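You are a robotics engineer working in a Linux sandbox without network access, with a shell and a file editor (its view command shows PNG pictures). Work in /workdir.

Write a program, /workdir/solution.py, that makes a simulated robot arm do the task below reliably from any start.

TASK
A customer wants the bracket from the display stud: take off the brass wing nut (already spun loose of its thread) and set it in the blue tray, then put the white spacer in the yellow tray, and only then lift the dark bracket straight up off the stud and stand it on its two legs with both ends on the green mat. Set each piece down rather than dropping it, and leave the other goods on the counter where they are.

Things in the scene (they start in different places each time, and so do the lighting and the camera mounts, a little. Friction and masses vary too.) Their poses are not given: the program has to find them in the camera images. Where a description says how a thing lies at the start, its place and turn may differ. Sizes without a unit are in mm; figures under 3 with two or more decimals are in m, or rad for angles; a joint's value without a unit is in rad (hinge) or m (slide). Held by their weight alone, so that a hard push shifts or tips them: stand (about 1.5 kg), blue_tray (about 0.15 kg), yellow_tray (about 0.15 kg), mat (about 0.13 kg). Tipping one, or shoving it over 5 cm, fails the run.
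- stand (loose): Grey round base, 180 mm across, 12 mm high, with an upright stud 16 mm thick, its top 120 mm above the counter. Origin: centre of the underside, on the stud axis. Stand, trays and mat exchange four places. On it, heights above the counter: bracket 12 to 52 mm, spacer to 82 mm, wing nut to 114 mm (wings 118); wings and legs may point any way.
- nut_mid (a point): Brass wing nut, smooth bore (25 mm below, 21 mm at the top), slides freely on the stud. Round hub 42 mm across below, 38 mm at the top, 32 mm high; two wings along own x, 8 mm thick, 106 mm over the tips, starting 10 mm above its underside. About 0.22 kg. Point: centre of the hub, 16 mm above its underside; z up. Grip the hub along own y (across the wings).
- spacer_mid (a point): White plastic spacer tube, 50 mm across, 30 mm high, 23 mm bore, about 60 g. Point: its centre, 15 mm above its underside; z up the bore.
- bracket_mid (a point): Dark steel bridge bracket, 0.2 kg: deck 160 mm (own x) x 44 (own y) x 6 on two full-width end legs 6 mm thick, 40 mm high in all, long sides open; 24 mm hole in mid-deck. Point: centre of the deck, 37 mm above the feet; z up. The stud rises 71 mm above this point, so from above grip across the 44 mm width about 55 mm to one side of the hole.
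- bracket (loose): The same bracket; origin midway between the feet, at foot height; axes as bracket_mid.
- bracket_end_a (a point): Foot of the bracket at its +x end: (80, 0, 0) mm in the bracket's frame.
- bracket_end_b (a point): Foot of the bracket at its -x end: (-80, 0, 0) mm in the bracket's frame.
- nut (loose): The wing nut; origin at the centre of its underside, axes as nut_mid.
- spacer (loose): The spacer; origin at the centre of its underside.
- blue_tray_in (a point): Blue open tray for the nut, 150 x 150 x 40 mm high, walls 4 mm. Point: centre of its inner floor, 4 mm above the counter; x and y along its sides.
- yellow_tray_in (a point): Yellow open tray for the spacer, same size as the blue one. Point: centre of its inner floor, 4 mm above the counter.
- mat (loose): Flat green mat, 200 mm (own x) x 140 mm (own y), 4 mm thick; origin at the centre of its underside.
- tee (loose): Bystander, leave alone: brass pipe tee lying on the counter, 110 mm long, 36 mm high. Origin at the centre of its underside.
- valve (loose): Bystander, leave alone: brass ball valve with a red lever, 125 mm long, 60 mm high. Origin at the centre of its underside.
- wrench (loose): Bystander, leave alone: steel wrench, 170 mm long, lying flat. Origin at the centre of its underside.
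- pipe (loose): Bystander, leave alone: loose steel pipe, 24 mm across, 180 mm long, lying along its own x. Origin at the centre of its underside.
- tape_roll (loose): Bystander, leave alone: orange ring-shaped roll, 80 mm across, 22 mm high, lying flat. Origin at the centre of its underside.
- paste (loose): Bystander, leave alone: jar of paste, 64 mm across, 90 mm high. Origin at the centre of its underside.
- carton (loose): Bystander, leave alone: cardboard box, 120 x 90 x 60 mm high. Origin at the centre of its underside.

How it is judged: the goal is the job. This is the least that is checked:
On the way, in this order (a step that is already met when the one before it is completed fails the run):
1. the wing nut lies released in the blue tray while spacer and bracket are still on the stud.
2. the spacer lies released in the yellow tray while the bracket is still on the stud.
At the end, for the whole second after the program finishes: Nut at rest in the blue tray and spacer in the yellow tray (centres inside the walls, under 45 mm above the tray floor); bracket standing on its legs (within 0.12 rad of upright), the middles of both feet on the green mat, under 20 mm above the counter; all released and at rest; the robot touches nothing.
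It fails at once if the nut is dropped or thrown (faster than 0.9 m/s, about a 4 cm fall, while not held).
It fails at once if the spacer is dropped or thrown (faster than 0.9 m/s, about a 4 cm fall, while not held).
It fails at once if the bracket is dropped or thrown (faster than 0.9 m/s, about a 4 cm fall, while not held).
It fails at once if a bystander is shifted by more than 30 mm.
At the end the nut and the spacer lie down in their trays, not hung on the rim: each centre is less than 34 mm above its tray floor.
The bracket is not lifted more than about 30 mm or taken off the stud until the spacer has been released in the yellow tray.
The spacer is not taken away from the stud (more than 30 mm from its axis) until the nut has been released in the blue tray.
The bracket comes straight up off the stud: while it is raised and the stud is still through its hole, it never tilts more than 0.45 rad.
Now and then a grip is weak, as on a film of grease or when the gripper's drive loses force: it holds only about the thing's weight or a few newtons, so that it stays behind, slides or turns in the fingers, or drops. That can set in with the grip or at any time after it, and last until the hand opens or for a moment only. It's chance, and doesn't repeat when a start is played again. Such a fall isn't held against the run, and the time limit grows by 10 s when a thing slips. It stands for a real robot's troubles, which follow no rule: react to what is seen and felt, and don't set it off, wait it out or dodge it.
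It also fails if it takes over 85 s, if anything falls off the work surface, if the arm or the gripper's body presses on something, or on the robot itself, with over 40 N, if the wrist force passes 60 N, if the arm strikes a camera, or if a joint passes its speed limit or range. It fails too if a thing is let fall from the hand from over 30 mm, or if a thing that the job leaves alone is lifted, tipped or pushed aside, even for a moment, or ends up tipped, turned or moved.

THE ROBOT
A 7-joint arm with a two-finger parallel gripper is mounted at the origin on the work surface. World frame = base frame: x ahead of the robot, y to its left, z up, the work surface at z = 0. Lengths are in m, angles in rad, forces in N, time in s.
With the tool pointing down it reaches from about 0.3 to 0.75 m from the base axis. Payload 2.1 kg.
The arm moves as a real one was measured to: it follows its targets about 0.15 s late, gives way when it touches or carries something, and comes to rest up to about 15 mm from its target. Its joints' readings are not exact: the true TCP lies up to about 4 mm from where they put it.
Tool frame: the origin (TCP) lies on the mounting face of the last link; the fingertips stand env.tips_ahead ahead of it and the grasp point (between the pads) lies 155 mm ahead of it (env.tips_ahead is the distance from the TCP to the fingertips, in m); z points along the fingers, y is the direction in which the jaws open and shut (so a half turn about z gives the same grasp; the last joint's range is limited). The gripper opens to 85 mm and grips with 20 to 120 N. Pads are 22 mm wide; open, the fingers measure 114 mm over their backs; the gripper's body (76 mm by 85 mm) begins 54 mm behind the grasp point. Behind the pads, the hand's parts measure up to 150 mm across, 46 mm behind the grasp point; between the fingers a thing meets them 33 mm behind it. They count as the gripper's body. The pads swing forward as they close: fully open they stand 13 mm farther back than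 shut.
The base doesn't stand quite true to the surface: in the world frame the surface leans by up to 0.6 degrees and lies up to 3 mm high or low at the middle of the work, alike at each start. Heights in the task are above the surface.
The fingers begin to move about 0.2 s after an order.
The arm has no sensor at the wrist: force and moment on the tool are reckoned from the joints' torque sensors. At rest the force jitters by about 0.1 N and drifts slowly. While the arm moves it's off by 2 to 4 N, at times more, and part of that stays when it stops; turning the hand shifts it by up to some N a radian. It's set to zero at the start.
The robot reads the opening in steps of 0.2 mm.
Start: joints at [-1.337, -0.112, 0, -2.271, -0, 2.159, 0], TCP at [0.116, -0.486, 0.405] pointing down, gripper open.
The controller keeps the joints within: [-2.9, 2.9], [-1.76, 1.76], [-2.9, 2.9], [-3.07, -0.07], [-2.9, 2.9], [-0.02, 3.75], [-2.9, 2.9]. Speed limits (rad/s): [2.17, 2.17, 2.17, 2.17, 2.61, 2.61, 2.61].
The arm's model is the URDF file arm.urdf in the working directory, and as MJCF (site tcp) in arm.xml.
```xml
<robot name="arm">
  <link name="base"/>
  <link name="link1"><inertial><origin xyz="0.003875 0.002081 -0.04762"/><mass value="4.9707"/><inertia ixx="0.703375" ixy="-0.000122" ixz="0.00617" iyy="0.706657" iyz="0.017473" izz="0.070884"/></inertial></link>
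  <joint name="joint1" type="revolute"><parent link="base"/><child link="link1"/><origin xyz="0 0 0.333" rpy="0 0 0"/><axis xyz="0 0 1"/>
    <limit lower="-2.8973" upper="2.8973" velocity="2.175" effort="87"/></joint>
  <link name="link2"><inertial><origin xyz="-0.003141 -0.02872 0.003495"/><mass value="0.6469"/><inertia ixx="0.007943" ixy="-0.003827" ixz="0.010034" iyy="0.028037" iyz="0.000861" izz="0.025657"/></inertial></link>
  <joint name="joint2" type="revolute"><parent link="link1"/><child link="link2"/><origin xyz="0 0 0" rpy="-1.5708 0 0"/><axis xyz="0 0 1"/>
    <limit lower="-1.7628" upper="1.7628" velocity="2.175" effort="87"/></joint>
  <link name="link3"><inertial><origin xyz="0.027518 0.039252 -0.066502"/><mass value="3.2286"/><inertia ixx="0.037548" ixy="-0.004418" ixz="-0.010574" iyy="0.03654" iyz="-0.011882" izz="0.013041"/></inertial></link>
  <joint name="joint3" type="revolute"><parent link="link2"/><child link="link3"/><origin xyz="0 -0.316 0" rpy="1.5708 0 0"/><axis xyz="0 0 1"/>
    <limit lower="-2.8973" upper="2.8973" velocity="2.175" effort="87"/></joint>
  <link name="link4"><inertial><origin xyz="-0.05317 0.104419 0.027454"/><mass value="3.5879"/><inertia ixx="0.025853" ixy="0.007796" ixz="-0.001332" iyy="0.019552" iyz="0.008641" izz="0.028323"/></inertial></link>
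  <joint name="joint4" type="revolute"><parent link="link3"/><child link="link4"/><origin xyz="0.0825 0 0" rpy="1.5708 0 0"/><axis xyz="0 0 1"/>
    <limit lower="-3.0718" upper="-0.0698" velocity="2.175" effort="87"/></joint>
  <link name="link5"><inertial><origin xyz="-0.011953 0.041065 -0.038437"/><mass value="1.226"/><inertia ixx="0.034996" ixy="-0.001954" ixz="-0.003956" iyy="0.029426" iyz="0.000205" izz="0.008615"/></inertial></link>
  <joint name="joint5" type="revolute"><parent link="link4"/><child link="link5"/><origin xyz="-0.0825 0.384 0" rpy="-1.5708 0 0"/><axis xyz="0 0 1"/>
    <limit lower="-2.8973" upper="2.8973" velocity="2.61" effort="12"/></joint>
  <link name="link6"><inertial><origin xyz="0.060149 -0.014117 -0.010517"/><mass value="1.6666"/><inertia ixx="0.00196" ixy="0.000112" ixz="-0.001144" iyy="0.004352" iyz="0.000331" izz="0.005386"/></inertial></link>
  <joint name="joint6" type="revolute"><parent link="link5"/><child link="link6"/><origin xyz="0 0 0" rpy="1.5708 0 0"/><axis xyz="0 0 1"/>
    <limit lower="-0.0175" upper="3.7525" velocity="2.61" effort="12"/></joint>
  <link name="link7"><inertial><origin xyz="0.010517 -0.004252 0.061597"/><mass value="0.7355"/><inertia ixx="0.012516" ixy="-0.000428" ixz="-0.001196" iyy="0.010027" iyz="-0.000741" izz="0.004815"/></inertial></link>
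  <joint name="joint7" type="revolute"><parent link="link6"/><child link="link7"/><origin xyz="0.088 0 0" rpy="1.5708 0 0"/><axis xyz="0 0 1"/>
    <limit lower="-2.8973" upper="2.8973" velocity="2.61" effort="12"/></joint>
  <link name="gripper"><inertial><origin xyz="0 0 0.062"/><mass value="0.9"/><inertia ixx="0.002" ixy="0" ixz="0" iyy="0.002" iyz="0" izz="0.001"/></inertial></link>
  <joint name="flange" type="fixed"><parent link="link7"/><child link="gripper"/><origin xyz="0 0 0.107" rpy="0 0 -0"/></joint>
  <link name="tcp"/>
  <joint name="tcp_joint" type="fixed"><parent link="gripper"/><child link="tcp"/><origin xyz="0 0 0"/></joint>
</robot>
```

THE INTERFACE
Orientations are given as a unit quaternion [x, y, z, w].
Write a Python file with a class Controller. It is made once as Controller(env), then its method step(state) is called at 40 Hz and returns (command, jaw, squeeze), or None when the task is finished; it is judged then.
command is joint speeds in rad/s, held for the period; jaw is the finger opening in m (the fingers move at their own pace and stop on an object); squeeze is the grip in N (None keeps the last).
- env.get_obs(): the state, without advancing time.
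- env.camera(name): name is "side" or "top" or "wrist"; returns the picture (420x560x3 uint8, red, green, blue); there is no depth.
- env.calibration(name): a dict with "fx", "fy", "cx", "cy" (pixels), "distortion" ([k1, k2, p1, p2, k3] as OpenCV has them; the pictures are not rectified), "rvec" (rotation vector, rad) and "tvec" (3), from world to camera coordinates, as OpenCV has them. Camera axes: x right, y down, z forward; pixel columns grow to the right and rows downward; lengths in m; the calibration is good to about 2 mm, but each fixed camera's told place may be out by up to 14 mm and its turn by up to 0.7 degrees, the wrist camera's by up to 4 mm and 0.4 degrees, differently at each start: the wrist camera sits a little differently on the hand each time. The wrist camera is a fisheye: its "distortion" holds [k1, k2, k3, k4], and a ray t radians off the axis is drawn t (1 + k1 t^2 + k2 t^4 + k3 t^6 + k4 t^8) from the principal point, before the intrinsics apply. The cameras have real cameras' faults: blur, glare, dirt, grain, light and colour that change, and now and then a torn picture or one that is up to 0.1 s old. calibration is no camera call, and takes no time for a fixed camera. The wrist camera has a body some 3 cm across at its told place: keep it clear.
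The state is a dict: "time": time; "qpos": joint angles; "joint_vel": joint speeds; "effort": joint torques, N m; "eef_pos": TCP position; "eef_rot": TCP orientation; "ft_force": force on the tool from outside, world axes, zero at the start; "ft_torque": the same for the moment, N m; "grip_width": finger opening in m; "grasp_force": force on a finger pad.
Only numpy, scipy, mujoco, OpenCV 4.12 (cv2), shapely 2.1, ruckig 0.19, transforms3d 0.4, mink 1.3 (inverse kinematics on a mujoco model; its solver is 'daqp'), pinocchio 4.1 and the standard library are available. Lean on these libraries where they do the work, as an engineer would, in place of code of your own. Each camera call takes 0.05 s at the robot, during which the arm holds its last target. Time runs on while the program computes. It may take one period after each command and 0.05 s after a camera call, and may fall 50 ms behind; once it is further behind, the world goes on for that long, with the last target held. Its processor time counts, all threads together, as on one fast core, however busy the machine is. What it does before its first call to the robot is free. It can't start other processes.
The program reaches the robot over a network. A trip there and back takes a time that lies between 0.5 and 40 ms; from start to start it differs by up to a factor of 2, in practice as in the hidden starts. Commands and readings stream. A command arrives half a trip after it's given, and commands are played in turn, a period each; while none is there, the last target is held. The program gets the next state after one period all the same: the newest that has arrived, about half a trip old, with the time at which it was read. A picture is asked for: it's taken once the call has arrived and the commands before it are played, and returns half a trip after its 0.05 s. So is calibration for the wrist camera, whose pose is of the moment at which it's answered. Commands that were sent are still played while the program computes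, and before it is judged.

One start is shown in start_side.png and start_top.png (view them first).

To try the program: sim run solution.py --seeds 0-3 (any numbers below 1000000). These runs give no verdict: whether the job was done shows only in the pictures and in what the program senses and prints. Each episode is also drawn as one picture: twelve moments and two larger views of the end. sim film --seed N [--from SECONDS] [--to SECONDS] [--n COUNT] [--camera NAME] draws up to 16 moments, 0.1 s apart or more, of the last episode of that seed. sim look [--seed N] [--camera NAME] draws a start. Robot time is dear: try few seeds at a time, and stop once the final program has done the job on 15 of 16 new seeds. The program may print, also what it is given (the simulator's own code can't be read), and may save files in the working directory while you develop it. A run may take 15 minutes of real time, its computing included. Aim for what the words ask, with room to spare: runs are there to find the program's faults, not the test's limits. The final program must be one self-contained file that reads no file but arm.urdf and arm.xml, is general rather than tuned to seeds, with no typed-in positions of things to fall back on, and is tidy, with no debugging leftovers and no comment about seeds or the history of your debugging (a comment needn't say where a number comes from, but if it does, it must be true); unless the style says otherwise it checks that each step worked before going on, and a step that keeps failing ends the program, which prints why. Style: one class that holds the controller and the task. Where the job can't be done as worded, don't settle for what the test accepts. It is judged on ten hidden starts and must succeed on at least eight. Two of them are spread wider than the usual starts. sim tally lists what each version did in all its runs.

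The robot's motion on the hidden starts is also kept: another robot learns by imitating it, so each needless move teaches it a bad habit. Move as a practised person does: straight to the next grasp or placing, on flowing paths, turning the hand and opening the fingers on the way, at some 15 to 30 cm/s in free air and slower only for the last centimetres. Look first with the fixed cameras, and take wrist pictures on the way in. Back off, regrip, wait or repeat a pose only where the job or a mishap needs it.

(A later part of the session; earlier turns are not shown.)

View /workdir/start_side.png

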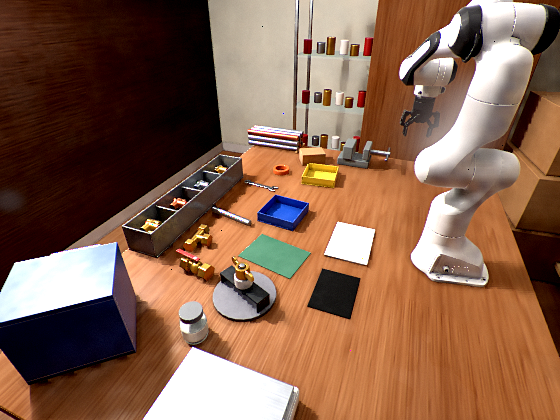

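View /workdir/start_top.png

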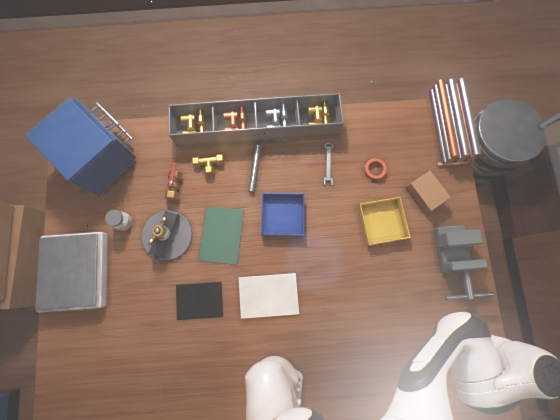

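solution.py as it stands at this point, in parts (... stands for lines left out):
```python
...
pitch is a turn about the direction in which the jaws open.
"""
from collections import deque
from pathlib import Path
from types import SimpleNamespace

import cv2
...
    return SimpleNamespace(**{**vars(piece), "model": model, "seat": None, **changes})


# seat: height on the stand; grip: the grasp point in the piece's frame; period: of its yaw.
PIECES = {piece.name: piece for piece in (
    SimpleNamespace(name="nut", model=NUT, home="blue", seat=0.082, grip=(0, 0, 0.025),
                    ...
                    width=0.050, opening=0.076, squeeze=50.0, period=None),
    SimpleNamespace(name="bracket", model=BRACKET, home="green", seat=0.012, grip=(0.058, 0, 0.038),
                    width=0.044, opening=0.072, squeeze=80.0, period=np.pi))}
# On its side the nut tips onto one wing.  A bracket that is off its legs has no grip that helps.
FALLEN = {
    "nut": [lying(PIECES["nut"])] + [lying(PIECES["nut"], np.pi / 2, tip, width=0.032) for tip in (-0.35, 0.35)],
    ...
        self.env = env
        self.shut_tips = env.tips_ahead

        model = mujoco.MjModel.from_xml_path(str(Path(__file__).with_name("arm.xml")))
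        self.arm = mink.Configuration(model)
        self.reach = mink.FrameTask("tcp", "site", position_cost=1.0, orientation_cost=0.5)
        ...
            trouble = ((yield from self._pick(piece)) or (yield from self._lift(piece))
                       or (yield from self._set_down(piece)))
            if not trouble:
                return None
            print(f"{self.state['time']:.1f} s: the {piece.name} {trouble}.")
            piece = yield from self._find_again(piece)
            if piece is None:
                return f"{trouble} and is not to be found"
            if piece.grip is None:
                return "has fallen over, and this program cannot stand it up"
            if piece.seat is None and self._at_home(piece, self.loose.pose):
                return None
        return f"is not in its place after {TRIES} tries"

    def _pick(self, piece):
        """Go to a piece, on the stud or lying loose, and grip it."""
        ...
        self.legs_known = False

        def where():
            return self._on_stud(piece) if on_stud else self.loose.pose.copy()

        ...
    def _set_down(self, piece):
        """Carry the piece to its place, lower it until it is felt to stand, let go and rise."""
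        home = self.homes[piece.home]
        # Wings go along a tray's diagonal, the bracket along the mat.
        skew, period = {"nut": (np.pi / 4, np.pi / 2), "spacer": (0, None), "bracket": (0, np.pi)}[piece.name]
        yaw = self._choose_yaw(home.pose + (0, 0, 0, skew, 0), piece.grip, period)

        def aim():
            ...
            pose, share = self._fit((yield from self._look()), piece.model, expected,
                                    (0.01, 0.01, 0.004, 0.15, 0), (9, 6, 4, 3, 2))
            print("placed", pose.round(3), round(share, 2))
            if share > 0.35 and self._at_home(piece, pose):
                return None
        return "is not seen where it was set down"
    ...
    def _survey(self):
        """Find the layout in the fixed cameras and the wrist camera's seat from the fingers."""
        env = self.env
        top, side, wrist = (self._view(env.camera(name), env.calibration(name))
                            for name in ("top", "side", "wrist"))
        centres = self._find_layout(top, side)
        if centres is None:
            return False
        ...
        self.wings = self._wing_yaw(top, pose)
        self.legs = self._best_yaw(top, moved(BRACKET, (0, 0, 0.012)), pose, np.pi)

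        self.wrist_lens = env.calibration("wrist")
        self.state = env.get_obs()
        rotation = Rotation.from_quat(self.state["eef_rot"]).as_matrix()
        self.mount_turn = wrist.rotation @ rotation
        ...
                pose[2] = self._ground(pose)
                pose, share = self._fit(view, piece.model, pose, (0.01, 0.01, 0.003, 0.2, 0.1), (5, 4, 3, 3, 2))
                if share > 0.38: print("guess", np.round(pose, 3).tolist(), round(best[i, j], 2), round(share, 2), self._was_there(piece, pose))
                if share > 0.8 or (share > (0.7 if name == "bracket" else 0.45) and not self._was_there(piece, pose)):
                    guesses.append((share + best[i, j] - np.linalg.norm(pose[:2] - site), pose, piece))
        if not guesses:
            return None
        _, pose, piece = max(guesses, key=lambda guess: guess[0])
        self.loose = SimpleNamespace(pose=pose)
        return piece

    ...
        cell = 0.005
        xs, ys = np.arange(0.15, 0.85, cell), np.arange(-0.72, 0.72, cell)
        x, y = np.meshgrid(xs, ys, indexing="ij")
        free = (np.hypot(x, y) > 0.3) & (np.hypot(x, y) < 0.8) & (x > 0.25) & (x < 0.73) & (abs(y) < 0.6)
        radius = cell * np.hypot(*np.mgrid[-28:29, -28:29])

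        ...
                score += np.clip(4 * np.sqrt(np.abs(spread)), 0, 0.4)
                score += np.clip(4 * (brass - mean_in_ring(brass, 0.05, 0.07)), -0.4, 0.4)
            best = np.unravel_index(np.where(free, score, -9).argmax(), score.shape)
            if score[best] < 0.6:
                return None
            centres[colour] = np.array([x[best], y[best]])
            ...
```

```bash
cd /workdir; python - <<'E'
import re
s=open('solution.py').read()
def sub(a,b):
    global s
    assert s.count(a)==1,(s.count(a),a)
    s=s.replace(a,b)
s=re.sub(r'\n *(if share > 0.38: )?print\("(touch|placed|held|on stud|guess)".*','',s)
sub('str(Path(__file__).with_name("arm.xml"))','"arm.xml"'); sub("from pathlib import Path\n","")
sub('''                if share > 0.8 or (share > (0.7 if name == "bracket" else 0.45) and not self._was_there(piece, pose)):
                    guesses.append((share + best''','''                if share > 0.8 or (share > piece.likeness and not self._was_there(piece, pose)):
                    guesses.append((2 * share + best''')
a=s.index('# seat: height'); b=s.index('# On its side')
s=s[:a]+'''# seat: height on the stand, or None for a loose piece; grip: the grasp point in the piece's frame;
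# period: the turn after which it is gripped alike; lay: its yaw in its home, and that yaw's period
# (wings go along a tray's diagonal); likeness: the least share of its outline that identifies it.
PIECES = {piece.name: piece for piece in (
    SimpleNamespace(name="nut", model=NUT, home="blue", seat=0.082, grip=(0, 0, 0.025), width=0.040,
                    opening=0.076, squeeze=60.0, period=np.pi, lay=(np.pi / 4, np.pi / 2), likeness=0.45),
    SimpleNamespace(name="spacer", model=SPACER, home="yellow", seat=0.052, grip=(0, 0, 0.029), width=0.050,
                    opening=0.076, squeeze=50.0, period=None, lay=(0, None), likeness=0.66),
    SimpleNamespace(name="bracket", model=BRACKET, home="green", seat=0.012, grip=(0.058, 0, 0.038), width=0.044,
                    opening=0.072, squeeze=80.0, period=np.pi, lay=(0, np.pi), likeness=0.7))}
'''+s[b:]
sub('''        # Wings go along a tray's diagonal, the bracket along the mat.
        skew, period = {"nut": (np.pi / 4, np.pi / 2), "spacer": (0, None), "bracket": (0, np.pi)}[piece.name]
''','''        skew, period = piece.lay
''')
sub('''                return None
        return f"is not in its place''','''                return None
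            if piece.seat is None and not 0.3 < np.hypot(*self.loose.pose[:2]) < 0.77:
                return "has fallen out of reach"
        return f"is not in its place''')
s=s.replace("self.loose.pose","self.loose").replace("self.loose = SimpleNamespace(pose=pose)","self.loose = pose")
sub("(x < 0.73)","(x < 0.76)"); sub("score[best] < 0.6","score[best] < 0.45"); sub("share > 0.35 and self._at_home","share > 0.3 and self._at_home")
sub('''        top, side, wrist = (self._view(env.camera(name), env.calibration(name))
                            for name in ("top", "side", "wrist"))
''','''        self.wrist_lens = env.calibration("wrist")
        wrist = self._view(env.camera("wrist"), self.wrist_lens)
        top, side = (self._view(env.camera(name), env.calibration(name)) for name in ("top", "side"))
''')
sub('''        self.wrist_lens = env.calibration("wrist")
        self.state = env''','''        self.state = env''')
open('solution.py','w').write(s)
E
cp solution.py dev/solution_v1.py; cat -n solution.py | sed -n 1,420p
```

```bash
cd /workdir; cat -n solution.py | sed -n 420,800p; awk 'length>120' solution.py | wc -l; wc -l solution.py
```

```text
     1	"""Take a wing nut, a spacer and a bracket off a stud and set each down in its place.
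     2	
     3	The fixed cameras give the layout.  Wrist pictures taken on the way in refine it: the outlines
     4	of simple solid models are fitted to the edges in the picture.  The task is a generator that
     5	yields one command per period.
     6	
     7	A pose is the array (x, y, z, yaw, pitch).  For the hand it is that of the grasp point, and
     8	pitch is a turn about the direction in which the jaws open.
     9	"""
    10	from collections import deque
    11	from types import SimpleNamespace
    12	
    13	import cv2
    14	import mink
    15	import mujoco
    16	import numpy as np
    17	import ruckig
    18	from scipy.spatial.transform import Rotation
    19	
    20	DT = 0.025
    21	CAMERA_TIME = 0.05
    22	
    23	# The hand, measured from the TCP along the fingers.
    24	GRASP_AHEAD = 0.155
    25	JAW_OPEN = 0.085
    26	PAD_SWING = 0.013
    27	PADS_LOOK_NEARER = 0.003    # mean of the fitted pad depth over recorded starts
    28	DOWN = np.diag([1.0, -1.0, -1.0])
    29	
    30	# The things, heights above the counter.
    31	STUD_TOP = 0.120
    32	FLOOR = 0.004
    33	RIM = 0.040
    34	
    35	# The arm as a spring with dry friction, fitted to its recorded free motion.
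    36	JOINT_SPRING = np.array([35.0, 32.0, 47.0, 21.0, 35.0, 23.0, 10.0])
    37	JOINT_DAMPER = np.array([4.5, 6.5, 5.1, 4.0, 3.0, 1.8, 1.0])
    38	TOOL_SPRING = np.array([700.0] * 3 + [15.0] * 3)
    39	TOOL_DAMPER = np.array([38.0] * 3 + [2.0] * 3)
    40	FRICTION = np.array([0.5, 1.25, 0.8, 0.92, 0.6, 0.83, 0.5])
    41	TORQUE_BIAS = np.array([-0.2, 0.7, 0.0, -0.33, -0.07, 0.17, -0.07])
    42	DELAY = 0.110               # from command to motion, without the network's share
    43	JOINT_SPEED = 0.85 * np.array([2.17] * 4 + [2.61] * 3)
    44	
    45	TRAVEL_SPEED = 0.28
    46	CLIMB_SPEED = 0.22
    47	STUD_SPEED = 0.15
    48	TOUCH_SPEED = 0.025
    49	BEND_RADIUS = 0.36
    50	
    51	# Heights of the grasp point.
    52	LOOK_OUT = 0.220
    53	CRUISE = 0.200
    54	OFF_STUD = 0.166            # a held piece is off the stud, even one that has slid in the fingers
    55	OVER_STUD = 0.150           # the fingertips are above the stud
    56	OVER_RIM = 0.075            # the fingertips are out of a tray
    57	
    58	TRIES = 5
    59	
    60	
    61	def wrap(angle, period=2 * np.pi):
    62	    return (angle + period / 2) % period - period / 2
    63	
    64	
    65	def turn(pose):
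    66	    """The rotation matrix of a pose."""
    67	    return Rotation.from_euler("ZY", pose[3:5]).as_matrix()
    68	
    69	
    70	def place(points, pose):
    71	    """Points of a thing at a pose, in the world."""
    72	    return points @ turn(pose).T + pose[:3]
    73	
    74	
    75	def box(xs, ys, zs):
    76	    return np.array([(x, y, z) for x in xs for y in ys for z in zs])
    77	
    78	
    79	def cone(radii, heights, sides=28):
    80	    a = np.linspace(0, 2 * np.pi, sides, endpoint=False)
    81	    return np.vstack([np.c_[r * np.cos(a), r * np.sin(a), np.full(sides, z)]
    82	                      for r, z in zip(radii, heights)])
    83	
    84	
    85	def moved(model, shift, rotation=np.eye(3)):
    86	    return [(colour, points @ rotation.T + shift) for colour, points in model]
    87	
    88	
    89	# A model is a list of convex parts (colour, corners); seen from above, later ones hide earlier ones.
    90	WING = cone((0.012, 0.012), (-0.004, 0.004), 12)[:, [0, 2, 1]] + (0.041, 0, 0.024)
    91	NUT = [("brass", box((-0.036, 0.036), (-0.003, 0.003), (0.012, 0.026))),
    92	       ("brass", WING), ("brass", WING * (-1, 1, 1)), ("brass", cone((0.021, 0.019), (0, 0.032)))]
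    93	SPACER = [("white", cone((0.025, 0.025), (0, 0.030)))]
    94	BRACKET = [("steel", box(xs, (-0.022, 0.022), zs)) for xs, zs in (
    95	    ((-0.080, -0.074), (0, 0.040)), ((0.074, 0.080), (0, 0.040)), ((-0.080, 0.080), (0.034, 0.040)))]
    96	BASE = [("grey", cone((0.090, 0.090), (0, 0.012), 48))]
    97	TRAY = box((-0.075, 0.075), (-0.075, 0.075), (0, RIM))
    98	PLACES = {"blue": [("blue", TRAY)], "yellow": [("yellow", TRAY)],
    99	          "green": [("green", box((-0.100, 0.100), (-0.070, 0.070), (0, FLOOR)))]}
   100	
   101	
   102	def stud(above):
   103	    """The part of the stud that stands above a height.  It hides things but is not fitted."""
   104	    return [(None, cone((0.008, 0.008), (above, STUD_TOP), 10))]
   105	
   106	
   107	# The stand with each piece on top; its yaw is that of the wings or else of the bracket.
   108	STACKS = {
   109	    "nut": BASE + moved(SPACER, (0, 0, 0.052)) + moved(NUT, (0, 0, 0.082)),
   110	    "spacer": BASE + moved(BRACKET, (0, 0, 0.012)) + moved(SPACER, (0, 0, 0.052)) + stud(0.082),
   111	    "bracket": BASE + moved(BRACKET, (0, 0, 0.012)) + stud(0.052),
   112	}
   113	
   114	
   115	def lying(piece, roll=0.0, pitch=0.0, **changes):
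   116	    """A piece as it may lie after a fall: turned, centred on its own z axis and resting on z = 0."""
   117	    rotation = Rotation.from_euler("xy", (roll, pitch)).as_matrix()
   118	    corners = np.vstack([points for _, points in piece.model]) @ rotation.T
   119	    low, high = corners.min(0), corners.max(0)
   120	    model = moved(piece.model, -np.r_[(low + high)[:2] / 2, low[2]], rotation)
   121	    return SimpleNamespace(**{**vars(piece), "model": model, "seat": None, **changes})
   122	
   123	
   124	# seat: height on the stand, or None for a loose piece; grip: the grasp point in the piece's frame;
   125	# period: the turn after which it is gripped alike; lay: its yaw in its home, and that yaw's period
   126	# (wings go along a tray's diagonal); likeness: the least share of its outline that identifies it.
   127	PIECES = {piece.name: piece for piece in (
   128	    SimpleNamespace(name="nut", model=NUT, home="blue", seat=0.082, grip=(0, 0, 0.025), width=0.040,
   129	                    opening=0.076, squeeze=60.0, period=np.pi, lay=(np.pi / 4, np.pi / 2), likeness=0.45),
   130	    SimpleNamespace(name="spacer", model=SPACER, home="yellow", seat=0.052, grip=(0, 0, 0.029), width=0.050,
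   131	                    opening=0.076, squeeze=50.0, period=None, lay=(0, None), likeness=0.66),
   132	    SimpleNamespace(name="bracket", model=BRACKET, home="green", seat=0.012, grip=(0.058, 0, 0.038), width=0.044,
   133	                    opening=0.072, squeeze=80.0, period=np.pi, lay=(0, np.pi), likeness=0.7))}
   134	# On its side the nut tips onto one wing.  A bracket that is off its legs has no grip that helps.
   135	FALLEN = {
   136	    "nut": [lying(PIECES["nut"])] + [lying(PIECES["nut"], np.pi / 2, tip, width=0.032) for tip in (-0.35, 0.35)],
   137	    "spacer": [lying(PIECES["spacer"], grip=(0, 0, 0.024)), lying(PIECES["spacer"], 0, np.pi / 2, period=np.pi)],
   138	    "bracket": [lying(PIECES["bracket"], grip=(0, 0, 0.038))]
   139	    + [lying(PIECES["bracket"], roll, grip=None) for roll in (np.pi / 2, np.pi)],
   140	}
   141	
   142	
   143	def tint(colour, rgb):
   144	    """How much pixels have of a colour, made to depend little on the strength of the light."""
   145	    top = np.maximum(np.maximum(rgb[..., 0], rgb[..., 1]), rgb[..., 2]) + 12.0
   146	    r, g, b = (rgb[..., i] / top for i in range(3))
   147	    if colour in ("blue", "grey"):  # both stand out from the wooden counter by being colder
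   148	        return b - r
   149	    if colour == "green":
   150	        return g - r
   151	    if colour in ("yellow", "brass"):
   152	        return np.minimum(r, g) - b - (1.0 if colour == "yellow" else 0.4) * np.abs(r - g)
   153	    light = 0.5 * np.log(top * (r + g + b) + 30.0)
   154	    return {"white": light + b - r, "steel": 1.5 * (b - g) - light, "dark": -light}[colour]
   155	
   156	
   157	class Controller:
   158	    def __init__(self, env):
   159	        cv2.setNumThreads(1)
   160	        self.env = env
   161	        self.shut_tips = env.tips_ahead
   162	
   163	        model = mujoco.MjModel.from_xml_path("arm.xml")
   164	        self.arm = mink.Configuration(model)
   165	        self.reach = mink.FrameTask("tcp", "site", position_cost=1.0, orientation_cost=0.5)
   166	        self.elbow = mink.PostureTask(model, cost=np.array([0, 0, 0.05, 0, 0, 0, 0]))
   167	        self.elbow.set_target(np.zeros(7))
   168	
   169	        self.across, self.nudge, self.upward = (
   170	            SimpleNamespace(planner=ruckig.Ruckig(n), order=ruckig.InputParameter(n),
   171	                            path=ruckig.Trajectory(n), time=0.0, left=0.0) for n in (3, 3, 1))
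   172	        self.across.order.synchronization = ruckig.Synchronization.Phase
   173	        self.nudge.order.max_velocity = [0.12, 0.12, 1.0]
   174	        self.nudge.order.max_acceleration = [0.5, 0.5, 3.0]
   175	        self.nudge.order.max_jerk = [3.0, 3.0, 14.0]
   176	        self.upward.order.max_acceleration, self.upward.order.max_jerk = [0.7], [4.0]
   177	        self.missed = self.lead = 0.0
   178	        self.delay = DELAY + 0.01
   179	        self.planned = deque(maxlen=12)
   180	        self.forces = deque(maxlen=20)
   181	        self.touching = False
   182	        self.held, self.weak_periods, self.shaken, self.droop = None, 0, False, 0.0
   183	        self.jaw, self.squeeze = JAW_OPEN, 60.0
   184	        self.script = self._task()
   185	
   186	    def step(self, state):
   187	        self.state = state
   188	        self.forces.append(state["ft_force"][2])
   189	        weak = self.held is not None and state["grasp_force"] < 0.6 * self.squeeze
   190	        self.weak_periods = self.weak_periods + 1 if weak else 0
   191	        self.shaken = self.shaken or weak
   192	        if state["grasp_force"] > 2.0:
   193	            self.last_felt = self.ref
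   194	        return next(self.script, None)
   195	
   196	    # ------------------------------------------------------------------ the task
   197	
   198	    def _task(self):
   199	        if not any(self._survey() for _ in range(TRIES)):
   200	            print("Stopped: the stand, the trays and the mat are not all to be seen.")
   201	            return
   202	        self._start_motion()
   203	        for name in PIECES:
   204	            reason = yield from self._deliver(PIECES[name])
   205	            if reason:
   206	                print(f"Stopped: the {name} {reason}.")
   207	                break
   208	        else:
   209	            print("Done: nut and spacer are in their trays and the bracket stands on the mat.")
   210	        yield from self._finish_move()
   211	
   212	    def _deliver(self, piece):
   213	        """Bring a piece to its place.  Like each step, returns what went wrong, or None."""
   214	        for _ in range(TRIES):
   215	            trouble = ((yield from self._pick(piece)) or (yield from self._lift(piece))
   216	                       or (yield from self._set_down(piece)))
   217	            if not trouble:
   218	                return None
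   219	            print(f"{self.state['time']:.1f} s: the {piece.name} {trouble}.")
   220	            piece = yield from self._find_again(piece)
   221	            if piece is None:
   222	                return f"{trouble} and is not to be found"
   223	            if piece.grip is None:
   224	                return "has fallen over, and this program cannot stand it up"
   225	            if piece.seat is None and self._at_home(piece, self.loose):
   226	                return None
   227	            if piece.seat is None and not 0.3 < np.hypot(*self.loose[:2]) < 0.77:
   228	                return "has fallen out of reach"
   229	        return f"is not in its place after {TRIES} tries"
   230	
   231	    def _pick(self, piece):
   232	        """Go to a piece, on the stud or lying loose, and grip it."""
   233	        on_stud = piece.seat is not None
   234	        self.squeeze, self.last_felt = piece.squeeze, None
   235	        self.stand.doubt = max(self.stand.doubt, 0.003)
   236	        self.legs_known = False
   237	
   238	        def where():
   239	            return self._on_stud(piece) if on_stud else self.loose.copy()
   240	
   241	        def see(view):
   242	            seen = self._see_stand(view, piece) if on_stud else self._see_loose(view, piece)
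   243	            self.jaw = piece.opening
   244	            return seen
   245	
   246	        yaw = self._choose_yaw(where(), piece.grip, piece.period, beside=not on_stud)
   247	
   248	        def aim():
   249	            return self._grip_pose(piece, where(), yaw, piece.period)
   250	
   251	        def descend():
   252	            self._climb(aim()[2], STUD_SPEED)
   253	
   254	        if not (yield from self._approach(aim, see, descend, lambda: OVER_STUD, STUD_SPEED)):
   255	            return "could not be seen"
   256	        free = np.median(self.forces)
   257	        last_look = self.state["time"] + self.across.left + 0.05
   258	        while last_look or self.upward.left > 0.25 or self.nudge.left > 0.3:
   259	            if last_look and self.state["time"] > last_look and self.upward.left < 0.6:
   260	                last_look = None
   261	                see((yield from self._look()))
   262	                self._steer(aim())
   263	                if abs(aim()[2] - self.upward.order.target_position[0]) > 0.002:
   264	                    descend()
   265	            if self.forces[-1] - free > 10.0:
   266	                return "could not be reached: the hand met something"
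   267	            yield self._tick()
   268	        return (yield from self._close(piece))
   269	
   270	    def _close(self, piece):
   271	        self.jaw = piece.width - 0.016
   272	        widths = deque([self.state["grip_width"]], maxlen=3)
   273	        for _ in range(50):
   274	            yield self._tick()
   275	            widths.append(self.state["grip_width"])
   276	            self.touching = widths[-1] < piece.width + 0.012
   277	            if self.touching and np.ptp(widths) < 0.0005:
   278	                break
   279	        self.touching = False
   280	        if not self.jaw + 0.004 < widths[-1] < piece.width + 0.012:
   281	            return "was not between the fingers"
   282	        self.held, self.shaken, self.droop = widths[-1], False, 0.0
   283	        return None
   284	
   285	    def _dropped(self):
   286	        return self.held is not None and self.state["grip_width"] < self.jaw + 0.003
   287	
   288	    def _push(self):
   289	        """By how much the upward force on the hand has just grown."""
   290	        forces = list(self.forces)
   291	        return np.mean(forces[-2:]) - np.median(forces[:-8])
   292	
   293	    def _lift(self, piece):
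   294	        """Draw the piece straight up until it is clear of the stud; put it back if the grip fails."""
   295	        start = self.ref[2]
   296	        self._climb(CRUISE, STUD_SPEED)
   297	        looks = [start + 0.025, start + 0.070] if piece.name == "bracket" else []
   298	        may_return = True
   299	        while self.ref[2] < OFF_STUD:
   300	            if self._dropped():
   301	                return "slid out of the fingers"
   302	            if looks and self.ref[2] > looks[0]:
   303	                looks.pop(0)
   304	                self._see_held((yield from self._look()), piece)
   305	            if may_return and (self.weak_periods > 2 or self.droop > 0.15):
   306	                if (yield from self._put_back(start)):
   307	                    return "was not held firmly"
   308	                may_return = False
   309	                self._climb(CRUISE, STUD_SPEED)
   310	            yield self._tick()
   311	        return None
   312	
   313	    def _put_back(self, start):
   314	        """Lower the piece to where it was lifted from.  Returns whether it got there, or fell there."""
   315	        self._climb(start, 0.07)
   316	        while self.upward.left > 0 and not self._dropped():
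   317	            yield self._tick()
   318	            if self._push() > 6.0 and self.upward.order.current_velocity[0] < 0:
   319	                height = self._hand(self.state)[2]
   320	                self._climb(height, STUD_SPEED)
   321	                return height < start + 0.028
   322	        return True
   323	
   324	    def _set_down(self, piece):
   325	        """Carry the piece to its place, lower it until it is felt to stand, let go and rise."""
   326	        home = self.homes[piece.home]
   327	        skew, period = piece.lay
   328	        yaw = self._choose_yaw(home.pose + (0, 0, 0, skew, 0), piece.grip, period)
   329	
   330	        def aim():
   331	            hand = self._grip_pose(piece, home.pose + (0, 0, FLOOR, skew, 0), yaw, period)
   332	            if self.droop > 0.1:  # a bracket that has turned in the fingers lands on its free end
   333	                arm = np.add(piece.grip, (0.08, 0, 0))
   334	                hand[:3] += turn(hand - (0, 0, 0, 0, self.droop)) @ arm - turn(hand) @ arm
   335	            return hand
   336	
   337	        def see(view):
   338	            if piece.name == "bracket":
   339	                self._see_held(view, piece)
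   340	            held_at = view.held_at - (0, 0, 0, 0, self.droop)
   341	            view.hand += [self._hull(view, place(points - piece.grip, held_at))[1] for _, points in piece.model]
   342	            # If glare hides the place to the last, the fixed camera's sighting will do.
   343	            return (self.across.left < 1.0 and self._see_home(view, piece.home)) or self.across.left == 0
   344	
   345	        def descend():
   346	            self._climb(aim()[2] + 0.007, CLIMB_SPEED, then=-TOUCH_SPEED)
   347	
   348	        if not (yield from self._approach(aim, see, descend, lambda: aim()[2] + RIM + 0.02, CLIMB_SPEED, piece)):
   349	            return "fell from the hand"
   350	        while self.droop > 0.1 and not self._dropped():
   351	            self._steer(aim())
   352	            self._climb(aim()[2] - 0.003, 0.1)
   353	            yield from self._finish_move()
   354	            self.droop -= 0.3
   355	            if self.droop <= 0.1:
   356	                self._steer(aim())
   357	                self._climb(self.ref[2] - 0.002, TOUCH_SPEED, then=-TOUCH_SPEED)
   358	        if not (yield from self._touch_down(aim()[2])):
   359	            return "fell from the hand"
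   360	        if not (yield from self._let_go(piece)):
   361	            return "is stuck in the hand"
   362	        expected = aim()
   363	        expected[:3] = place(-np.array(piece.grip), expected)
   364	        return (yield from self._check_placed(piece, expected))
   365	
   366	    def _touch_down(self, floor):
   367	        """Follow the descent until the piece pushes back.  Returns whether it is still held."""
   368	        while self.ref[2] > floor - 0.016 and not self._dropped():
   369	            yield self._tick()
   370	            if self._push() > (4.0 if self._hand(self.state)[2] < floor + 0.008 else 8.0):
   371	                break
   372	        self._climb(self._hand(self.state)[2], STUD_SPEED)
   373	        return not self._dropped()
   374	
   375	    def _let_go(self, piece):
   376	        """Open the fingers.  Returns, once they have begun to part, whether they did."""
   377	        self.held, self.touching, self.jaw = None, True, piece.opening
   378	        parted = min(self.state["grip_width"] + 0.002, piece.opening - 0.002)
   379	        for _ in range(40):
   380	            if self.state["grip_width"] > parted:
   381	                break
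   382	            yield self._tick()
   383	        self.touching = False
   384	        return self.state["grip_width"] > parted
   385	
   386	    def _check_placed(self, piece, expected):
   387	        """Rise from a piece that was let go, and see on the way that it lies in its place."""
   388	        last = piece.name == "bracket"
   389	        clear = self.ref[2] + 0.07 if last else OVER_RIM
   390	        self._climb(clear + 0.005 if last else CRUISE, CLIMB_SPEED)
   391	        while self.ref[2] < clear:
   392	            yield self._tick()
   393	        for _ in range(3):
   394	            pose, share = self._fit((yield from self._look()), piece.model, expected,
   395	                                    (0.01, 0.01, 0.004, 0.15, 0), (9, 6, 4, 3, 2))
   396	            if share > 0.3 and self._at_home(piece, pose):
   397	                return None
   398	        return "is not seen where it was set down"
   399	
   400	    def _approach(self, aim, see, descend, gate, speed, load=None):
   401	        """Cross to above aim() and round the corner downwards, to pass the height gate() in line.
   402	
   403	        see(view) refines the aim from wrist pictures.  A load is carried low once it is past the
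   404	        stud.  Returns whether the gate was passed.
   405	        """
   406	        looks, spare, seen, falling, level = [1.0, 0.2], TRIES, False, False, None
   407	        last_look = self.state["time"]
   408	        self._cross(aim())
   409	        if self.ref[2] > CRUISE + 0.01:
   410	            self._climb(CRUISE, max((self.ref[2] - CRUISE) / (self.across.left + 0.3), 0.02))
   411	        while not self._dropped():
   412	            due = looks and self.across.left < looks[0]
   413	            watch = load and load.name == "bracket" and self.shaken and self.state["time"] > last_look + 0.3
   414	            if due or watch:
   415	                looks, last_look = looks[1:] if due else looks, self.state["time"]
   416	                seen = see((yield from self._look())) or seen
   417	                self._steer(aim())
   418	                if not (seen or looks):
   419	                    if not spare:
   420	                        break
```

```text
   420	                        break
   421	                    looks, spare = [0.01], spare - 1
   422	
   423	            height = gate()
   424	            free = load is None or self._past_stud(load, aim()) or self.across.left == 0
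   425	            if load and free and (level is None or height > level + 0.01):
   426	                rate = CLIMB_SPEED if height > self.ref[2] else (self.ref[2] - height) / (self.across.left + 0.2)
   427	                level, falling = height, False
   428	                self._climb(height + 0.015, np.clip(rate, 0.08, CLIMB_SPEED))
   429	
   430	            order = self.nudge.order
   431	            astray = np.abs(np.subtract(order.target_position, order.current_position)) > (0.012, 0.012, 0.2)
   432	            needed = max(self.across.left, self.nudge.left - 0.2 if astray.any() else 0)
   433	            fall = max(self.ref[2] - height, 0) / speed
   434	            if falling and astray.any() and needed > fall + 0.1:
   435	                falling = False
   436	                self._climb(min(height, self.ref[2]), speed)
   437	            elif seen and free and not falling and (needed == 0 or (fall > 0 and needed < fall + 0.25)):
   438	                falling = True
   439	                descend()
   440	            if falling and fall == 0 and not looks:
   441	                return True
   442	            yield self._tick()
   443	        return False
   444	
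   445	    def _past_stud(self, piece, hand):
   446	        """Whether the rest of a held piece's way to a hand pose keeps well away from the stud."""
   447	        ends = [place(-np.array(piece.grip), pose)[:2] for pose in (self.ref, hand)]
   448	        way = np.linspace(*ends, 30) - self.stand.pose[:2]
   449	        return np.linalg.norm(way, axis=1).min() > (0.12 if piece.name == "bracket" else 0.09)
   450	
   451	    def _find_again(self, piece):
   452	        """After a mishap, stop and look for the piece.  Returns it as it now lies, or None."""
   453	        slipped = self.held is not None
   454	        self._halt()
   455	        yield from self._let_go(piece)
   456	        seated = PIECES[piece.name]
   457	        if np.linalg.norm((self.ref - self.stand.pose)[:2]) < 0.07:
   458	            if not slipped:
   459	                self._climb(CRUISE, STUD_SPEED)
   460	            yield from self._finish_move()
   461	            if self._still_on_stud((yield from self._look()), seated):
   462	                return seated
   463	        self._climb(LOOK_OUT, CLIMB_SPEED)
   464	        while self.ref[2] < OVER_STUD:
   465	            yield self._tick()
   466	        site = place(-np.array(piece.grip), self.ref if self.last_felt is None else self.last_felt)[:2]
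   467	        # The hand hides what lies beyond the fingers, so it goes a little past the likely site.
   468	        ahead = turn(self.ref)[:2, 0]
   469	        side = np.sign(site[1])
   470	        for spot in (site + 0.04 * ahead, site + 0.2 * ahead, (0.5, 0.35 * side), (0.5, 0), (0.5, -0.35 * side)):
   471	            radius = np.hypot(*spot)
   472	            hand = np.r_[np.multiply(spot, np.clip(radius, 0.36, 0.72) / radius), 0, self.ref[3], 0]
   473	            hand[3] = self._choose_yaw(hand, (0, 0, 0), None)
   474	            self._cross(hand)
   475	            yield from self._finish_move()
   476	            view = yield from self._look()
   477	            found = self._search(view, piece.name, site)
   478	            if found or self._still_on_stud(view, seated):
   479	                return found or seated
   480	        return None
   481	
   482	    def _at_home(self, piece, pose):
   483	        """Whether a piece at a pose lies well inside its tray, or stands with both feet on the mat."""
   484	        home = self.homes[piece.home].pose
   485	        if piece.name == "bracket":
   486	            feet = (place(box((-0.08, 0.08), (0,), (0,)), pose) - home[:3]) @ turn(home)
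   487	            return (np.abs(feet[:, :2]) < (0.094, 0.05)).all()
   488	        ends = box((-0.05, 0.05) if piece.name == "nut" else (0,), (0,), (0,))
   489	        centre, tips = (np.abs((place(p, pose) - home[:3]) @ turn(home))[:, :2] for p in (0 * ends, ends))
   490	        return centre.max() < 0.052 and tips.max() < 0.072
   491	
   492	    @staticmethod
   493	    def _grip_pose(piece, pose, yaw, period):
   494	        """The hand's pose for a piece's pose, taking of the like yaws the one nearest to yaw."""
   495	        pose = np.r_[pose[:3], yaw + wrap(pose[3] - yaw, period) if period else yaw, 0]
   496	        return np.r_[place(np.array(piece.grip), pose), pose[3:]]
   497	
   498	    def _choose_yaw(self, pose, grip, period, beside=False):
   499	        """Of the yaws that will do, the one that turns the hand least and suits the arm.
   500	
   501	        With beside, the open fingers are also kept off the trays' walls.
   502	        """
   503	        def cost(yaw):
   504	            hand = np.r_[place(np.array(grip), np.r_[pose[:3], yaw, 0]), yaw, 0]
   505	            wrist = np.arctan2(hand[1], hand[0]) - yaw
   506	            total = ((yaw - self.ref[3]) ** 2 + (wrist - self.joints[6]) ** 2 + 0.3 * wrist ** 2
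   507	                     + 100 * max(abs(wrist) - 2.4, 0) + 200 * max(np.hypot(*hand[:2]) - 0.72, 0))
   508	            for tray in (self.homes["blue"].pose, self.homes["yellow"].pose) if beside else ():
   509	                fingers = place(box((-0.011, 0.011), (-0.052, -0.04, 0.04, 0.052), (0,)), hand)
   510	                out = np.abs((fingers - tray[:3]) @ turn(tray))[:, :2].max(1)
   511	                total += 1000 * np.maximum(0.012 - np.abs(out - 0.073), 0).sum()
   512	            return total
   513	
   514	        period = period or 0.15
   515	        return min(pose[3] + period * np.arange(-int(8 / period), int(8 / period) + 1), key=cost)
   516	
   517	    # ------------------------------------------------------------------ where things are
   518	
   519	    def _survey(self):
   520	        """Find the layout in the fixed cameras and the wrist camera's seat from the fingers."""
   521	        env = self.env
   522	        self.wrist_lens = env.calibration("wrist")
   523	        wrist = self._view(env.camera("wrist"), self.wrist_lens)
   524	        top, side = (self._view(env.camera(name), env.calibration(name)) for name in ("top", "side"))
   525	        centres = self._find_layout(top, side)
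   526	        if centres is None:
   527	            return False
   528	        self.top, self.top_error = top, np.zeros(3)
   529	        self.homes = {}
   530	        for colour, model in PLACES.items():
   531	            pose = np.r_[centres[colour], 0, 0, 0]
   532	            pose[3] = self._best_yaw(top, model, pose, np.pi)
   533	            pose, _ = self._fit(top, model, pose, (0.02, 0.02, 0, 0.3, 0), (5, 4, 3))
   534	            self.homes[colour] = SimpleNamespace(pose=pose, doubt=0.025, heights=[0.0])
   535	        pose, _ = self._fit(top, BASE, np.r_[centres["grey"], 0, 0, 0], (0.02, 0.02, 0, 0, 0), (5, 4, 3))
   536	        self.stand = SimpleNamespace(pose=pose, doubt=0.025, heights=[0.0])
   537	        self.wings = self._wing_yaw(top, pose)
   538	        self.legs = self._best_yaw(top, moved(BRACKET, (0, 0, 0.012)), pose, np.pi)
   539	
   540	        self.state = env.get_obs()
   541	        rotation = Rotation.from_quat(self.state["eef_rot"]).as_matrix()
   542	        self.mount_turn = wrist.rotation @ rotation
   543	        self.mount_place = (wrist.eye - self.state["eef_pos"]) @ rotation
   544	        self.mount_known = False
   545	        self._check_mount(wrist, self._hand(self.state))
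   546	        return True
   547	
   548	    def _check_mount(self, view, hand):
   549	        """Correct the wrist camera's place on the hand by where it sees the open fingers."""
   550	        shift = self._finger_shift(view, hand, self.state["grip_width"])
   551	        if shift is not None:
   552	            shift[2] -= PADS_LOOK_NEARER
   553	        if shift is not None and np.abs(shift).max() < 0.007:
   554	            self.mount_place = self.mount_place - DOWN @ shift
   555	            view.eye = view.eye - turn(hand) @ shift
   556	            self.mount_known = True
   557	
   558	    def _on_stud(self, piece):
   559	        return np.r_[self.stand.pose[:3] + (0, 0, piece.seat), self.wings if piece.name == "nut" else self.legs, 0]
   560	
   561	    @staticmethod
   562	    def _update(thing, pose, view):
   563	        """Blend a sighting into what is known.  Far and fast pictures count less: they may be old."""
   564	        distance = np.linalg.norm((pose[:3] - view.eye)[:2])
   565	        doubt = 0.0007 + 0.03 * view.speed + 0.01 * max(distance - 0.1, 0)
   566	        gain = thing.doubt ** 2 / (thing.doubt ** 2 + doubt ** 2)
   567	        thing.pose += gain * (pose - thing.pose)
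   568	        thing.doubt = max(thing.doubt * np.sqrt(1 - gain), 0.0015)
   569	        thing.heights.append(pose[2])
   570	        thing.pose[2] = np.clip(np.median(thing.heights), -0.009, 0.009)
   571	
   572	    def _see_stand(self, view, piece):
   573	        if not self.mount_known and self.state["grip_width"] > JAW_OPEN - 0.001:
   574	            self._check_mount(view, view.held_at)
   575	        stand = self.stand
   576	        first = stand.doubt > 0.02
   577	        pose, _ = self._fit(view, BASE, stand.pose, (0.03, 0.03, 0.004, 0, 0), (20, 12, 6) if first else (14, 7))
   578	        if piece.name == "nut":
   579	            pose[3] = self._wing_yaw(view, pose)
   580	        elif self.legs_known:
   581	            pose[3] = self.legs
   582	        else:
   583	            pose[3] = self._best_yaw(view, moved(BRACKET, (0, 0, 0.012)), pose, np.pi)
   584	        pose, share = self._fit(view, STACKS[piece.name], pose, (0.01, 0.01, 0.01, 0.2, 0), (4, 3, 2))
   585	        if share < 0.45:
   586	            return False
   587	        self.legs_known = share > 0.7
   588	        if piece.name == "nut":
   589	            self.wings = pose[3]
   590	        else:
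   591	            self.legs = pose[3]
   592	        before = stand.pose.copy()
   593	        self._update(stand, np.r_[pose[:3], 0, 0], view)
   594	        if piece.name == "nut":  # the top camera is off by about as much for the other things
   595	            self.top_error[:2] += (stand.pose - before)[:2]
   596	            for home in self.homes.values():
   597	                if home.doubt > 0.02:
   598	                    home.pose[:2] += (stand.pose - before)[:2]
   599	        return True
   600	
   601	    def _see_home(self, view, colour):
   602	        home = self.homes[colour]
   603	        pose, share = self._fit(view, PLACES[colour], home.pose, (0.02, 0.02, 0.008, 0.2, 0), (14, 9, 5, 3, 2))
   604	        if share > 0.45:
   605	            self._update(home, pose, view)
   606	        return share > 0.45
   607	
   608	    def _see_held(self, view, piece):
   609	        """Measure the angle by which the bracket's free end hangs down in the fingers."""
   610	        top = 0.040 - piece.grip[2]
   611	        end = -0.080 - piece.grip[0]
   612	        corners = np.array([(-0.025, 0.022, top), (end, 0.022, top), (end, -0.022, top), (-0.025, -0.022, top)])
   613	        spots = np.vstack([np.linspace(a, b, 22)[1:-1] for a, b in zip(corners, corners[1:])])
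   614	        outline = spots, np.repeat(np.diff(corners, axis=0), 20, axis=0), np.full(60, "steel")
   615	
   616	        def fit(droop):
   617	            return self._fit(view, None, view.held_at - (0, 0, 0, 0, droop),
   618	                             (0.004, 0.004, 0.003, 0.04, 0.2), (8, 5, 3, 2), outline)
   619	
   620	        pose, share = fit(self.droop)
   621	        if share < 0.8:
   622	            pose, share = max([(pose, share)] + [fit(droop) for droop in np.arange(0, 1.55, 0.15)],
   623	                              key=lambda found: found[1])
   624	        if share > 0.7:
   625	            self.droop = view.held_at[4] - pose[4]
   626	
   627	    def _see_loose(self, view, piece):
   628	        pose, share = self._fit(view, piece.model, self.loose,
   629	                                (0.02, 0.02, 0.002, 0.3 if piece.period else 0, 0), (10, 7, 5, 3, 2))
   630	        if share > 0.35:
   631	            self.loose[[0, 1, 3]] = pose[[0, 1, 3]]
   632	        return share > 0.35
   633	
   634	    def _still_on_stud(self, view, piece):
   635	        self.legs_known = False
   636	        self.stand.doubt = 0.01
   637	        if not self._see_stand(view, piece):
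   638	            return False
   639	        _, share = self._fit(view, piece.model + moved(stud(piece.seat + 0.03), (0, 0, -piece.seat)),
   640	                             self._on_stud(piece), (0.003, 0.003, 0.002, 0.1, 0), (4, 3, 2))
   641	        return share > 0.55
   642	
   643	    def _home_under(self, pose):
   644	        """The tray or mat in which a pose lies, or None."""
   645	        for home in self.homes.values():
   646	            if np.abs((pose[:3] - home.pose[:3]) @ turn(home.pose))[:2].max() < 0.062:
   647	                return home
   648	        return None
   649	
   650	    def _ground(self, pose):
   651	        """The height of what a loose piece at a pose lies on."""
   652	        home = self._home_under(pose)
   653	        if home:
   654	            return home.pose[2] + FLOOR
   655	        return self.stand.pose[2] + (0.012 if np.linalg.norm((pose - self.stand.pose)[:2]) < 0.09 else 0.002)
   656	
   657	    def _search(self, view, name, site):
   658	        """Look for a fallen piece below the hand by matching its outlines, in each way it may lie."""
   659	        cell, level = 0.003, 0.025
   660	        centre = (view.eye + view.held_at[:3])[:2] / 2
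   661	        xs, ys = (c + cell * np.arange(-90, 91) for c in centre)
   662	        amount = tint(FALLEN[name][0].model[0][0], self._plan_view(view, xs, ys, level))
   663	        slope = np.stack(np.gradient(cv2.GaussianBlur(amount, (0, 0), 1.0)))
   664	        slope /= np.hypot(*slope) + 0.02
   665	        cells = self._shadow(view, np.stack(np.meshgrid(xs, ys, [level], indexing="ij"), -1).reshape(-1, 3))
   666	        for hull in view.hand:
   667	            slope[:, self._covered(cells, hull, 0.03).reshape(amount.shape)] = 0
   668	        guesses = []
   669	        for piece in FALLEN[name]:
   670	            best, best_yaw = np.full(amount.shape, -1.0), np.zeros(amount.shape)
   671	            for yaw in np.arange(0, 2 * np.pi, 0.2) if piece.period else (0.0,):
   672	                pose = np.r_[view.eye[:2], 0, yaw, 0]
   673	                spots, along, _ = self._outline(SimpleNamespace(eye=view.eye, hand=[]), piece.model, pose, cell)
   674	                offsets = self._shadow(view, place(spots, pose)) * (view.eye[2] - level)
   675	                rows, columns = np.round(offsets / cell).astype(int).T + 34
   676	                inward = (along @ turn(pose).T)[:, 1::-1] * (-1, 1)
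   677	                kernels = np.zeros((2, 69, 69), np.float32)
   678	                np.add.at(kernels, (slice(None), rows, columns), inward.T / len(spots))
   679	                score = sum(cv2.filter2D(image, -1, kernel) for image, kernel in zip(slope, kernels))
   680	                best_yaw[score > best], best = yaw, np.maximum(score, best)
   681	            peaks = np.argwhere(best == cv2.dilate(best, np.ones((11, 11))))
   682	            for i, j in sorted(peaks, key=lambda peak: -best[tuple(peak)])[:3]:
   683	                pose = np.array([xs[i], ys[j], 0, best_yaw[i, j], 0])
   684	                pose[2] = self._ground(pose)
   685	                pose, share = self._fit(view, piece.model, pose, (0.01, 0.01, 0.003, 0.2, 0.1), (5, 4, 3, 3, 2))
   686	                if share > 0.8 or (share > piece.likeness and not self._was_there(piece, pose)):
   687	                    guesses.append((2 * share + best[i, j] - np.linalg.norm(pose[:2] - site), pose, piece))
   688	        if not guesses:
   689	            return None
   690	        _, pose, piece = max(guesses, key=lambda guess: guess[0])
   691	        self.loose = pose
   692	        return piece
   693	
   694	    def _was_there(self, piece, pose):
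   695	        """Whether the first top picture shows something of the piece's colour at a pose: a bystander."""
   696	        if np.linalg.norm((pose - self.stand.pose)[:2]) < 0.1 or self._home_under(pose):
   697	            return False
   698	        rings = np.stack([cone((radius,), (0.02,)) for radius in (0.006, 0.012, 0.018, 0.07, 0.1, 0.13)])
   699	        pixels = self._project(self.top, rings + pose[:3] - self.top_error)
   700	        amount = tint(piece.model[0][0], self._sample(self.top, pixels))
   701	        return np.percentile(amount[:3], 70) - np.percentile(amount[3:], 70) > (0.07 if piece.name == "nut" else 0.15)
   702	
   703	    # ------------------------------------------------------------------ motion
   704	
   705	    def _start_motion(self):
   706	        self.joints = np.array(self.state["qpos"], float)
   707	        self.target = self.joints.copy()
   708	        self.speeds, self.rates, self.trim, self.push = np.zeros((4, 7))
   709	        self.planned.append((self.state["time"] - 1.0, self.joints))
   710	        self.arm.update(self.joints)
   711	        self.ref = self._hand(self.state)
   712	        self.across.order.current_position = self.ref[[0, 1, 3]].tolist()
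   713	        self.upward.order.current_position = [self.ref[2]]
   714	
   715	    @staticmethod
   716	    def _hand(state):
   717	        rotation = Rotation.from_quat(state["eef_rot"]).as_matrix()
   718	        angles = Rotation.from_matrix(rotation @ DOWN).as_euler("ZYX")
   719	        return np.r_[state["eef_pos"] + GRASP_AHEAD * rotation[:, 2], angles[:2]]
   720	
   721	    @staticmethod
   722	    def _bend(xy, undo=False):
   723	        """Bow straight paths outwards where they pass near the arm's base."""
   724	        radius = np.hypot(*xy)
   725	        inside = max(BEND_RADIUS - radius, 0.0)
   726	        if undo:
   727	            return xy * (radius + inside - 0.1 * (1 - np.sqrt(max(1 - 20 * inside, 0)))) / radius
   728	        return xy * (radius + inside ** 2 / 0.2) / radius
   729	
   730	    @staticmethod
   731	    def _plan(motion, target):
   732	        motion.order.target_position = list(target)
   733	        motion.planner.calculate(motion.order, motion.path)
   734	        motion.time, motion.left = 0.0, motion.path.duration
   735	
   736	    def _level_target(self, hand):
   737	        return np.r_[self._bend(hand[:2], undo=True), hand[3]]
   738	
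   739	    def _cross(self, hand):
   740	        """Set off in a straight line to above a hand pose, turning on the way."""
   741	        order = self.across.order
   742	        target = self._level_target(hand) - self.nudge.order.target_position
   743	        way = np.abs(target - order.current_position)[:2] + 1e-6
   744	        share = np.maximum(way / np.linalg.norm(way), 0.35 if any(order.current_velocity) else 0.01)
   745	        order.max_velocity = [*(TRAVEL_SPEED * share), 1.2]
   746	        order.max_acceleration = [*(0.7 * share), 3.0]
   747	        order.max_jerk = [*(3.5 * share), 14.0]
   748	        self._plan(self.across, target)
   749	
   750	    def _steer(self, hand):
   751	        """Lay a correction over the crossing, which keeps its own timing."""
   752	        target = self._level_target(hand) - self.across.order.target_position
   753	        change = np.abs(target - self.nudge.order.target_position)
   754	        if change[:2].max() > 0.0007 or change[2] > 0.025:
   755	            self.nudge.order.minimum_duration = float(np.clip(self.across.left, 0.25, 0.7))
   756	            self._plan(self.nudge, target)
   757	
   758	    def _climb(self, height, speed, then=0.0):
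   759	        """Go up or down to a height; from there on, move at the speed then."""
   760	        self.upward.order.max_velocity, self.upward.order.target_velocity = [speed], [then]
   761	        self._plan(self.upward, [height])
   762	
   763	    def _halt(self):
   764	        """Come to rest a little further on."""
   765	        if self.across.left > 0.6:
   766	            x, y, yaw = self.ref[[0, 1, 3]] + 0.32 * np.array(self.across.order.current_velocity)
   767	            self._cross(np.array([x, y, 0, yaw]))
   768	        speed = self.upward.order.current_velocity[0]
   769	        self._climb(self.ref[2] + speed * (0.1 + abs(speed) / 1.4), CLIMB_SPEED)
   770	
   771	    def _advance(self, span):
   772	        for motion in (self.across, self.nudge, self.upward):
   773	            order = motion.order
   774	            if motion.left > 0 or any(order.target_velocity):
   775	                motion.time += span
   776	                motion.left = max(motion.path.duration - motion.time, 0.0)
   777	                now = motion.path.at_time(motion.time)
   778	                if motion.left == 0 and not any(order.target_velocity):
   779	                    now = order.target_position, order.target_velocity, order.target_acceleration
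   780	                order.current_position, order.current_velocity, order.current_acceleration = now
   781	        x, y, yaw = np.add(self.across.order.current_position, self.nudge.order.current_position)
   782	        self.ref = np.r_[self._bend(np.array([x, y])), self.upward.order.current_position[0], yaw, 0.0]
   783	
   784	    def _finish_move(self):
   785	        while self.across.left + self.nudge.left + self.upward.left > 0:
   786	            yield self._tick()
   787	
   788	    def _solve(self, hand):
   789	        rotation = turn(hand) @ DOWN
   790	        self.reach.set_target(mink.SE3.from_rotation_and_translation(
   791	            mink.SO3.from_matrix(rotation), hand[:3] - GRASP_AHEAD * rotation[:, 2]))
   792	        for _ in range(2):
   793	            step = mink.solve_ik(self.arm, [self.reach, self.elbow], 1.0, "daqp", 1e-6)
   794	            self.arm.integrate_inplace(step, 1.0)
   795	        return self.arm.q.copy()
   796	
   797	    def _tick(self):
   798	        """One period's command: the reference, plus what the arm's lag and friction take from it."""
   799	        span, self.missed = DT + self.missed, 0.0
   800	        self._advance(span)
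0
1088 solution.py
```

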